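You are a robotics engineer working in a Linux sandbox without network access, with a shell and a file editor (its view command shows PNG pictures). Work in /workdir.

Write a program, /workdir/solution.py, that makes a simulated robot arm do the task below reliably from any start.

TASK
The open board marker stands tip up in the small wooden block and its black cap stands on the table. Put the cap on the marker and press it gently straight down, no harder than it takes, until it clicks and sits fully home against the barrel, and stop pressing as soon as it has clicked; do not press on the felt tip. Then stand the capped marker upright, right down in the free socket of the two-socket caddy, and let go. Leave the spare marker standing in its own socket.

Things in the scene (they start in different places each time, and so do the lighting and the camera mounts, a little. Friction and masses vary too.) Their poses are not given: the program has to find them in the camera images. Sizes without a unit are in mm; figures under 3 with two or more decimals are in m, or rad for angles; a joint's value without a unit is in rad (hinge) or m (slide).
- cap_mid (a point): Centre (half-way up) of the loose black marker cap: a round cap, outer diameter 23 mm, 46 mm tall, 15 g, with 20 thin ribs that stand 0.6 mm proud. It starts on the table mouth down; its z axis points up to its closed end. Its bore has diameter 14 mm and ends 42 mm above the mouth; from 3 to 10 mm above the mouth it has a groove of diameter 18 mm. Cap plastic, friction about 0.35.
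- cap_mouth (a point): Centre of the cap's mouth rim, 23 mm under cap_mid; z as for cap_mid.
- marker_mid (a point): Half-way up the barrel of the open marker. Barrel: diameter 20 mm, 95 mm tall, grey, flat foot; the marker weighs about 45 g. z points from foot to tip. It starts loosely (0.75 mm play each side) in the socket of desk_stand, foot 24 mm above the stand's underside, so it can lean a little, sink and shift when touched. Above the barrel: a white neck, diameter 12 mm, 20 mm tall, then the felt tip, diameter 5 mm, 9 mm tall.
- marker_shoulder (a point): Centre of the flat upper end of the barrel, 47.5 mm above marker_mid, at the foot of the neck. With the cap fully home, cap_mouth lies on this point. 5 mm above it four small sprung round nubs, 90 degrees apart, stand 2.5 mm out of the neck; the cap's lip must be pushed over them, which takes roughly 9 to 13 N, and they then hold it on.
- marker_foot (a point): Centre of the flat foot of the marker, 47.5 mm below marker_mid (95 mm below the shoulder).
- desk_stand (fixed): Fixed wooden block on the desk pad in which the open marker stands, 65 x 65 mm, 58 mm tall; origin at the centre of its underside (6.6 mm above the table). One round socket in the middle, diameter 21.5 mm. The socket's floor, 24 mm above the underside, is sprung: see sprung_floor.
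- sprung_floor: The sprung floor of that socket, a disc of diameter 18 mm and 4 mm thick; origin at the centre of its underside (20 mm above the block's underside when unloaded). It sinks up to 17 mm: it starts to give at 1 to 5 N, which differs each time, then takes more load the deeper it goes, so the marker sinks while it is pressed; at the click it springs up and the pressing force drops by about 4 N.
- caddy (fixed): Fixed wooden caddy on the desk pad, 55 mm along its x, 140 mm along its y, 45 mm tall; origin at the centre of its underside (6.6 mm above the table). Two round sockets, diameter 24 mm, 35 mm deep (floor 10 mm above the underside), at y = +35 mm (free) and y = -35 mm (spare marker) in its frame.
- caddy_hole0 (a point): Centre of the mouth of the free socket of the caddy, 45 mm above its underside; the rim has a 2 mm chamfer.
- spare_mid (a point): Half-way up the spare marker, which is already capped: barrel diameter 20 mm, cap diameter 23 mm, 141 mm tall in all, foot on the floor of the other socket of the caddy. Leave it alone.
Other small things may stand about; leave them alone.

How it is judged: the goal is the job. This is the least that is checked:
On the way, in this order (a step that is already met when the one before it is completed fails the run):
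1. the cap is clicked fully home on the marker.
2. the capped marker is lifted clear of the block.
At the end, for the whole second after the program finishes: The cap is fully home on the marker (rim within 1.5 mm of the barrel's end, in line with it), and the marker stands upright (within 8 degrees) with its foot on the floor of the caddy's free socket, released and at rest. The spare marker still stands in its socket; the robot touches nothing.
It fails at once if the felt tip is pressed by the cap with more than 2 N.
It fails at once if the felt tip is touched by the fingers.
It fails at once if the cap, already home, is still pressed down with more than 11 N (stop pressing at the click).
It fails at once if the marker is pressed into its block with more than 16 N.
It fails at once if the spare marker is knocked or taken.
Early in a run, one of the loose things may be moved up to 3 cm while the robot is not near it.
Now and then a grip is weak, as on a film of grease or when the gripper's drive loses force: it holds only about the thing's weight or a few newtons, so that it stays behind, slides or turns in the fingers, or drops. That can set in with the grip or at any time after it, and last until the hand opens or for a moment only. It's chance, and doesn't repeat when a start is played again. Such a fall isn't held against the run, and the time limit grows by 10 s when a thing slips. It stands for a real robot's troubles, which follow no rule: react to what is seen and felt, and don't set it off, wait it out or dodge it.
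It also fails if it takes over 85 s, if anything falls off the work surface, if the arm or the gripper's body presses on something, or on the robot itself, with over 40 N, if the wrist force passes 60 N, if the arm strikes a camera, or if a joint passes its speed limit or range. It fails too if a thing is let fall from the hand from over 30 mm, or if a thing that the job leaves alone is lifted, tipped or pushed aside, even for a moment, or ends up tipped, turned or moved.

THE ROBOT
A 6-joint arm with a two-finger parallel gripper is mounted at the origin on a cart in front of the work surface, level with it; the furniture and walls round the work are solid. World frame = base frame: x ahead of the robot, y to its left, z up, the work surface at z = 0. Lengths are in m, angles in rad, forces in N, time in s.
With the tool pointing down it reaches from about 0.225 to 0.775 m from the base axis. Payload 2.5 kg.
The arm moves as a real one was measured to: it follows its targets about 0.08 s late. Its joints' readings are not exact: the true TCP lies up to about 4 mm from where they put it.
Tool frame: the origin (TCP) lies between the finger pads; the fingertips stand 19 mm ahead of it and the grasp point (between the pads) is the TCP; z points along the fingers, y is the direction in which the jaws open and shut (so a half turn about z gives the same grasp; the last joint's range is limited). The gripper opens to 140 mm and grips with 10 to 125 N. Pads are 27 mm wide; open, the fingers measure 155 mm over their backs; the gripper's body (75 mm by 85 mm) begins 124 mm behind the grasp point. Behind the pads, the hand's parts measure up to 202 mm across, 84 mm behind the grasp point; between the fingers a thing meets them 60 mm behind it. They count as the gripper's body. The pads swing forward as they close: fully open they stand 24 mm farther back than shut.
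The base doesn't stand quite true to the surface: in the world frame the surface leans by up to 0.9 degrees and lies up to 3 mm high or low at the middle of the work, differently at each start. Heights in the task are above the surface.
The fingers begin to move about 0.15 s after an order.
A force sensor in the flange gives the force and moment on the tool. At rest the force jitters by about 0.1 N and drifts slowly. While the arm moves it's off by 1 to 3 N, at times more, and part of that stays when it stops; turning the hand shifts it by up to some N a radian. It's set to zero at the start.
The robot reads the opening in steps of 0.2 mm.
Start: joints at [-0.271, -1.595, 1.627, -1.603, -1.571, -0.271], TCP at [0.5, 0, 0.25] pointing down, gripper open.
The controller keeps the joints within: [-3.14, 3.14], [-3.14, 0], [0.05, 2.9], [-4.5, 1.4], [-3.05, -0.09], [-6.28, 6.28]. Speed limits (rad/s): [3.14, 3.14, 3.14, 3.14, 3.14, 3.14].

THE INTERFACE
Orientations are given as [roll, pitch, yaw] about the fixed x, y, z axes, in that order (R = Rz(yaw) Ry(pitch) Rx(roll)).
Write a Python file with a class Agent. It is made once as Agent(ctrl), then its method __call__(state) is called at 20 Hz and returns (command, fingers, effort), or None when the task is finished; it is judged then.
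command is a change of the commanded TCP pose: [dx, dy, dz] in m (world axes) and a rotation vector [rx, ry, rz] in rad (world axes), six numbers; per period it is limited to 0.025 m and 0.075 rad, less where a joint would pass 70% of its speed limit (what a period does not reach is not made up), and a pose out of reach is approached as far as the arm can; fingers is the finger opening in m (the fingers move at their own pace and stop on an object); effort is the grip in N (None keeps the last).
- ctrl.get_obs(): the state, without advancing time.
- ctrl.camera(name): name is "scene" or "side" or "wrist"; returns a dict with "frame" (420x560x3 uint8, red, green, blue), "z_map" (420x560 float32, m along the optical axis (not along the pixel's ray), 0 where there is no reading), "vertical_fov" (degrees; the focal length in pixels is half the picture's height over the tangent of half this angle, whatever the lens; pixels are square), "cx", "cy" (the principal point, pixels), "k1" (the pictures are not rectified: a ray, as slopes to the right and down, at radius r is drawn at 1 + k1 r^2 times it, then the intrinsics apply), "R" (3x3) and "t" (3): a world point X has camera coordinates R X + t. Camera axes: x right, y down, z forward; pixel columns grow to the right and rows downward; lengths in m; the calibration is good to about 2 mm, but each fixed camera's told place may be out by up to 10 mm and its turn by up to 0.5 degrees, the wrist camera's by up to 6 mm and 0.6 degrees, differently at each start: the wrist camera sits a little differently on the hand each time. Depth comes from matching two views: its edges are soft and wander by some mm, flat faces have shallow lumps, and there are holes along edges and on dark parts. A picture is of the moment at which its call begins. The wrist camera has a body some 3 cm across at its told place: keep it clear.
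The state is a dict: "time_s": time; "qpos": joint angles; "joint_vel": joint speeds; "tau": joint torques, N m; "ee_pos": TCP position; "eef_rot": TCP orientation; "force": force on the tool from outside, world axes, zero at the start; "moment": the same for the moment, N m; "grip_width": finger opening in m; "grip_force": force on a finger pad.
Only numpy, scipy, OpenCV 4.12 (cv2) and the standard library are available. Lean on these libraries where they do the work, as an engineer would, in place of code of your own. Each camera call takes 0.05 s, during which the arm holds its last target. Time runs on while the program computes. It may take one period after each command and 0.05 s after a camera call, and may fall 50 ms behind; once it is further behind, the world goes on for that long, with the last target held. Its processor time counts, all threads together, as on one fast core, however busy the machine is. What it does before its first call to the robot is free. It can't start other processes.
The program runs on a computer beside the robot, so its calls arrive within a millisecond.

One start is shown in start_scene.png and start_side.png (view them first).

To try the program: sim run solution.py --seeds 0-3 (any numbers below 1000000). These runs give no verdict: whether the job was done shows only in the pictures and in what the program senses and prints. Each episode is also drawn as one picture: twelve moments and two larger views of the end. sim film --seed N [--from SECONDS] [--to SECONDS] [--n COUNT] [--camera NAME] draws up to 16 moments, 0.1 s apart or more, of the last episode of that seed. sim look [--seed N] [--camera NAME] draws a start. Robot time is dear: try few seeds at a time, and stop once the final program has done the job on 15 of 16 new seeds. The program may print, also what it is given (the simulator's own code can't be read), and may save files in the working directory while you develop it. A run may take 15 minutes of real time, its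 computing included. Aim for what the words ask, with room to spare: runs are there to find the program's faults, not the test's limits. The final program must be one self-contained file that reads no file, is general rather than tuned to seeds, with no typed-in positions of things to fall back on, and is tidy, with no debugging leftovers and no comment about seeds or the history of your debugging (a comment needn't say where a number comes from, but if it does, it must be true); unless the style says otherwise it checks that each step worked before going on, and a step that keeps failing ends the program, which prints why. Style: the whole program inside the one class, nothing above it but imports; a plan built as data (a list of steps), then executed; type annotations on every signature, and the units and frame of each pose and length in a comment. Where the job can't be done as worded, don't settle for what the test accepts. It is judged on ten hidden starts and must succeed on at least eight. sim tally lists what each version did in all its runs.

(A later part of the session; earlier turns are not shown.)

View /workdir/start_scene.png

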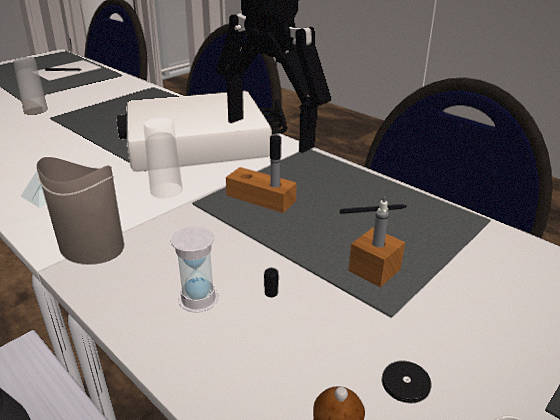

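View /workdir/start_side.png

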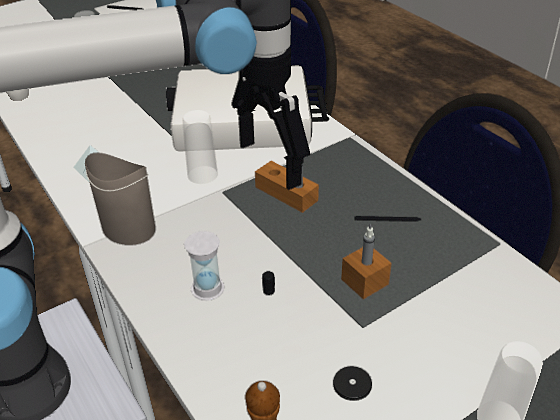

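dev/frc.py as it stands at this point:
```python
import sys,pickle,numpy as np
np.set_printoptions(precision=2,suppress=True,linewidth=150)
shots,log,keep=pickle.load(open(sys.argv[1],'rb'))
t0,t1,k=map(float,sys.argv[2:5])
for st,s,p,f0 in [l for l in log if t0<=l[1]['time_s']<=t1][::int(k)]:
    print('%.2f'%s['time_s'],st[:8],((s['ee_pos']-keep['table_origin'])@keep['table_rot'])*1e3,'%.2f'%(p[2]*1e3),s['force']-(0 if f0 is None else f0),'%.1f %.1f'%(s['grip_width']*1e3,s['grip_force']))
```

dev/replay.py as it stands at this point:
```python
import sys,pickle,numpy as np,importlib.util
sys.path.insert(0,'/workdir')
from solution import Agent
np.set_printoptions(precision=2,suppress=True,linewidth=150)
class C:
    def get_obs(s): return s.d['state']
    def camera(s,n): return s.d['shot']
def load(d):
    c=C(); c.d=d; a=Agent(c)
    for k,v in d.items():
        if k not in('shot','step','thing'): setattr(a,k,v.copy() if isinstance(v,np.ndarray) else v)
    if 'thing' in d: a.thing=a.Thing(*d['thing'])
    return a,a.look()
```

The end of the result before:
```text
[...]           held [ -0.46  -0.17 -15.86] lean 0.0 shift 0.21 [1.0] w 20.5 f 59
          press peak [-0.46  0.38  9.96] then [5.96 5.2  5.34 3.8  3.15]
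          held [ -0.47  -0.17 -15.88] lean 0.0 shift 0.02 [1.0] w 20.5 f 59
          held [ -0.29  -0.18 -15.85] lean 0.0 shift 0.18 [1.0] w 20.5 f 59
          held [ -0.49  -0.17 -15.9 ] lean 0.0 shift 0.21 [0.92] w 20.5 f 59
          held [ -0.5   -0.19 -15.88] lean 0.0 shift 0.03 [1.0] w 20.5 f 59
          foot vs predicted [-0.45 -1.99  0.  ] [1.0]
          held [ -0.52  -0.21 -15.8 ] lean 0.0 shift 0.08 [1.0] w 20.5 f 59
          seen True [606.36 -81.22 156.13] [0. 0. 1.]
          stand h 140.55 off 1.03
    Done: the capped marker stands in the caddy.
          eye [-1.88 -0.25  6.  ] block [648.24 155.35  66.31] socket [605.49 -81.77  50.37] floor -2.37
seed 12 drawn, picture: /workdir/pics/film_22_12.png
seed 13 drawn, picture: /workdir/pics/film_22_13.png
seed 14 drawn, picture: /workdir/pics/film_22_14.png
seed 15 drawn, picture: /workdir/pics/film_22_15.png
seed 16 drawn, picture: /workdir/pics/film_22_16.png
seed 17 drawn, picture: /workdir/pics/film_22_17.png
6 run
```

```bash
cd /workdir; python3 dev/frc.py dev/data/r22436250.pkl 26.3 28.3 1; python3 -c "
import sys,glob,time,cv2; sys.path.insert(0,'dev')
from replay import *
ims=[]
for f in sorted(glob.glob('dev/data/r224[1-9]*.pkl'))+['dev/data/r22365714.pkl','dev/data/r22294570.pkl']:
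  try: shots,log,keep=pickle.load(open(f,'rb'))
  except Exception as e: print(f,e); continue
  a,v=load([d for d in shots if d['step']=='locate socket'][0]); S=keep['socket']
  b=a.wooden(v,.045,.14,.055); e=min([b.centre+k*.035*b.along for k in(-1,1)],key=lambda p:a.apart(p,S))
  # colour outline of the top face
  g=np.arange(-.018,.018,.00025); P=S+np.stack(list(np.meshgrid(-g,-g,indexing='ij'))+[np.zeros((len(g),)*2)],-1)
  im=np.dstack([a.sample(v,v.image[...,k],P) for k in(2,1,0)]).astype(np.uint8)
  im=cv2.resize(im,None,fx=2,fy=2); cv2.circle(im,(144,144),112,(255,0,0)); d=-(e-S)*8000; cv2.circle(im,(int(144+d[1]),int(144+d[0])),112,(0,255,0))
  ims.append(im); print(f,(e-S)*1e3,b.length,b.width)
while len(ims)%4: ims.append(im*0)
cv2.imwrite('m.png',np.vstack([np.hstack(ims[i:i+4]) for i in range(0,len(ims),4)]))
"
```

View /workdir/m.png

```text
26.30 stand ma [643.83 204.54 198.96] 194.45 [ 1.89 -0.26 -0.42] 20.2 58.8
26.35 stand ma [643.82 204.57 195.75] 191.09 [ 1.43 -0.15 -0.24] 20.2 58.8
26.40 stand ma [643.81 204.59 192.41] 188.01 [ 1.13  0.32 -0.36] 20.2 58.8
26.45 stand ma [643.8  204.62 189.22] 185.48 [ 0.46 -0.21 -1.49] 20.2 58.8
26.50 stand ma [643.78 204.64 186.48] 183.76 [ 0.77 -0.4  -0.94] 20.2 58.8
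26.55 stand ma [643.76 204.65 184.45] 183.12 [ 0.42 -0.29 -0.95] 20.2 58.8
26.60 stand ma [643.76 204.66 183.36] 183.12 [ 1.56  0.43 -0.79] 20.2 58.8
26.65 stand ma [643.77 204.67 182.99] 183.12 [ 1.16 -0.   -0.39] 20.2 58.8
26.70 stand ma [643.82 204.68 182.98] 183.12 [ 1.48 -0.22 -0.37] 20.2 58.8
26.75 stand ma [643.85 204.68 183.01] 183.12 [ 1.48 -0.17 -0.09] 20.2 58.8
26.85 stand ma [643.92 204.77 183.03] 183.12 [ 0.71 -0.47 -0.19] 20.2 58.8
26.90 stand ma [644.24 205.33 183.05] 183.12 [ 0.64 -0.66  0.1 ] 20.2 58.8
26.95 stand ma [644.73 206.1  183.07] 183.12 [ 0.35  0.02 -0.55] 20.2 58.8
27.00 stand ma [644.95 206.48 183.04] 183.12 [ 0.55 -0.36 -0.34] 20.2 58.8
27.05 stand ma [644.99 206.58 183.02] 183.12 [ 0.77 -0.54 -0.46] 20.2 58.8
27.10 stand ma [644.99 206.59 183.02] 183.12 [ 0.66 -0.49 -0.6 ] 20.2 58.8
27.15 stand ma [645.01 206.58 182.99] 182.72 [ 0.62 -0.48 -0.48] 20.2 58.8
27.20 stand ma [645.02 206.59 182.78] 182.33 [ 0.76 -0.85 -0.54] 20.2 58.8
27.25 stand ma [645.01 206.59 182.41] 181.93 [ 0.95 -0.38 -0.38] 20.2 58.8
27.30 stand ma [645.   206.57 182.01] 181.53 [ 1.42 -0.3  -0.59] 20.2 58.8
27.35 stand ma [645.   206.58 181.6 ] 181.13 [ 1.2  -0.38 -0.8 ] 20.2 58.8
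27.40 stand ma [645.   206.58 181.2 ] 180.73 [ 1.5  -0.34 -1.  ] 20.2 58.8
27.45 stand ma [645.   206.58 180.8 ] 180.34 [ 1.83 -0.11 -0.56] 20.2 58.8
27.50 stand ma [645.   206.58 180.41] 179.94 [ 1.59  0.09 -0.15] 20.2 58.8
27.55 stand ma [645.   206.57 180.  ] 179.54 [ 1.56  0.26 -0.43] 20.2 58.8
27.60 stand ma [645.   206.58 179.62] 179.14 [ 1.57  0.01 -0.78] 20.2 58.8
27.65 stand ma [645.   206.57 179.22] 178.74 [ 1.51 -0.36 -0.17] 20.2 58.8
27.70 stand ma [645.   206.58 178.82] 178.35 [ 1.11 -0.4  -0.39] 20.2 58.8
27.75 stand ma [645.   206.57 178.42] 177.95 [ 0.35 -0.24 -0.16] 20.2 58.8
27.80 stand ma [644.99 206.58 178.01] 177.55 [ 0.21  0.11 -0.49] 20.2 58.8
27.85 stand ma [645.   206.58 177.62] 177.15 [ 0.35 -0.17 -0.19] 20.2 58.8
27.90 stand ma [645.   206.57 177.23] 176.76 [0.29 0.05 0.04] 20.2 58.9
27.95 stand ma [645.06 206.56 176.92] 176.36 [ 0.18 -0.25  1.73] 20.2 59.0
28.00 stand ma [645.08 206.55 176.75] 177.16 [ 0.61 -0.51  1.5 ] 20.2 59.0
28.05 stand ma [645.01 206.55 176.93] 177.16 [ 0.75 -0.84  0.63] 20.2 58.9
28.10 stand ma [645.05 206.58 177.11] 177.16 [ 0.7  -0.39  0.52] 20.2 58.9
28.15 stand ma [645.05 206.57 177.16] 177.16 [ 0.26 -0.49  0.15] 20.2 58.9
28.25 stand ma [644.98 206.56 177.22] 178.08 [ 0.62 -0.23 -0.61] 20.2 58.9
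28.30 stand ma [644.92 206.57 177.79] 180.12 [ 0.72 -0.47 -1.38] 20.2 58.9
dev/data/r22419533.pkl [-0.72 -0.73 -0.16] 0.13954092407226562 0.0543543701171875
dev/data/r22436225.pkl [-0.31 -0.54 -0.07] 0.14093760681152342 0.054615161895751954
dev/data/r22436248.pkl [-0.18 -0.98 -0.11] 0.139634765625 0.05478382110595703
dev/data/r22436250.pkl [-1.62 -0.35 -0.04] 0.13954751586914063 0.054264900207519534
dev/data/r22442911.pkl [-0.81 -0.77 -0.02] 0.1401213836669922 0.054518218994140624
dev/data/r22443094.pkl [-0.04  0.11 -0.09] 0.139042236328125 0.0542464599609375
dev/data/r22365714.pkl [-0.48 -0.8  -0.  ] 0.14015150451660155 0.05484195327758789
dev/data/r22294570.pkl [ 0.35  0.12 -0.16] 0.14000262451171874 0.05424605178833008
```

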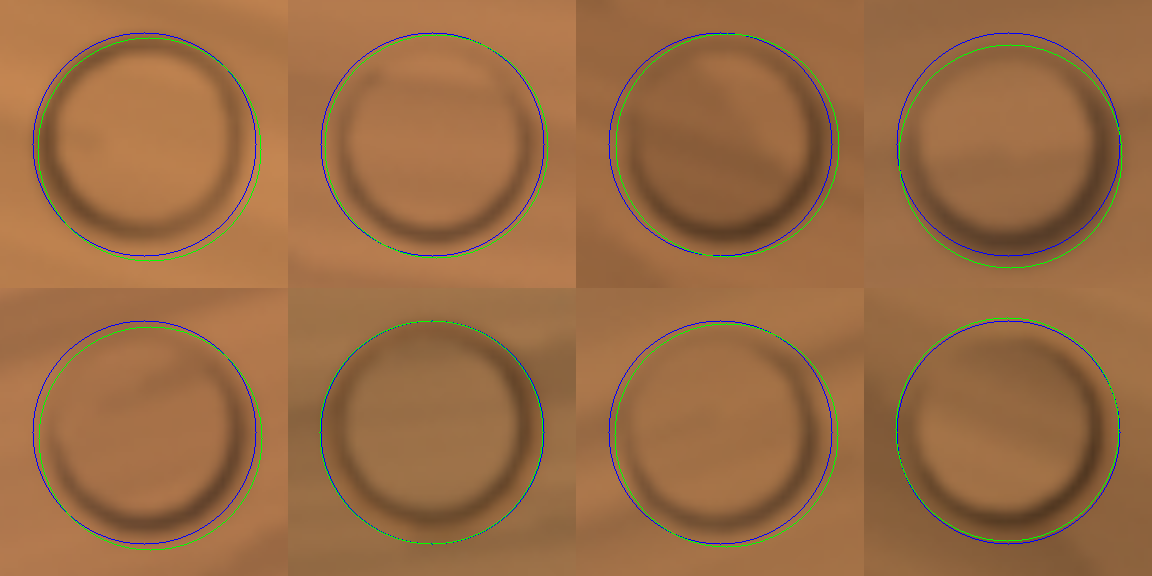

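```bash
cd /workdir; python3 -c "
import sys,glob,time,cv2; sys.path.insert(0,'dev')
from replay import *
ims=[]
for f in sorted(glob.glob('dev/data/r224[3-9]*.pkl')):
  shots,log,keep=pickle.load(open(f,'rb'))
  a,v=load([d for d in shots if d['step']=='stand marker'][0]); a.holding=True; a.measure_held(v)
  G=a.spine(a.held(a.pose))[-1]; F=a.measure_foot(v)
  g=np.arange(-.022,.022,.00025); P=G+np.stack(list(np.meshgrid(-g,-g,indexing='ij'))+[np.zeros((len(g),)*2)],-1)
  im=np.dstack([a.sample(v,v.image[...,k],P) for k in(2,1,0)]).astype(np.uint8)
  w=(a.sample(v,a.woodness(v.image),P)*500).clip(0,255).astype(np.uint8)
  o=[]
  for im in (im,np.dstack([w]*3)):
    im=cv2.resize(im,None,fx=2,fy=2); cv2.circle(im,(176,176),80,(255,0,0)); d=-(F-G)*8000; cv2.circle(im,(int(176+d[1]),int(176+d[0])),80,(0,255,0)); o.append(im)
  ims.append(np.vstack(o))
  diff=v.image[...,0]-v.image[...,2]
  print(f,(F-G)*1e3,[(a.fit_rim(v,diff,G,a.UP,r,(-70,70),.012)[0]-G)[:2]*1e3 for r in(.01,.0095)], (a.fit_rim(v,a.woodness(v.image),G,a.UP,.009,(-70,70),.012)[0]-G)[:2]*1e3)
cv2.imwrite('m.png',np.hstack(ims))
"
```

View /workdir/m.png

```text
dev/data/r22436225.pkl [-0.8  -0.56  0.  ] [array([-0.56, -0.14]), array([-0.27,  0.38])] [-0.22  0.47]
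dev/data/r22436248.pkl [-1.94 -0.56  0.  ] [array([-1.54, -0.29]), array([-1.05,  0.02])] [-0.99  0.12]
dev/data/r22436250.pkl [-1.12 -1.88  0.  ] [array([-0.91, -1.42]), array([-0.72, -0.85])] [-0.66 -0.82]
dev/data/r22442911.pkl [-0.75  0.78  0.  ] [array([-0.19,  0.55]), array([0.35, 0.27])] [0.33 0.27]
dev/data/r22443094.pkl [-0.45 -1.99  0.  ] [array([-0.24, -1.5 ]), array([ 0.05, -0.99])] [ 0.14 -0.95]
```

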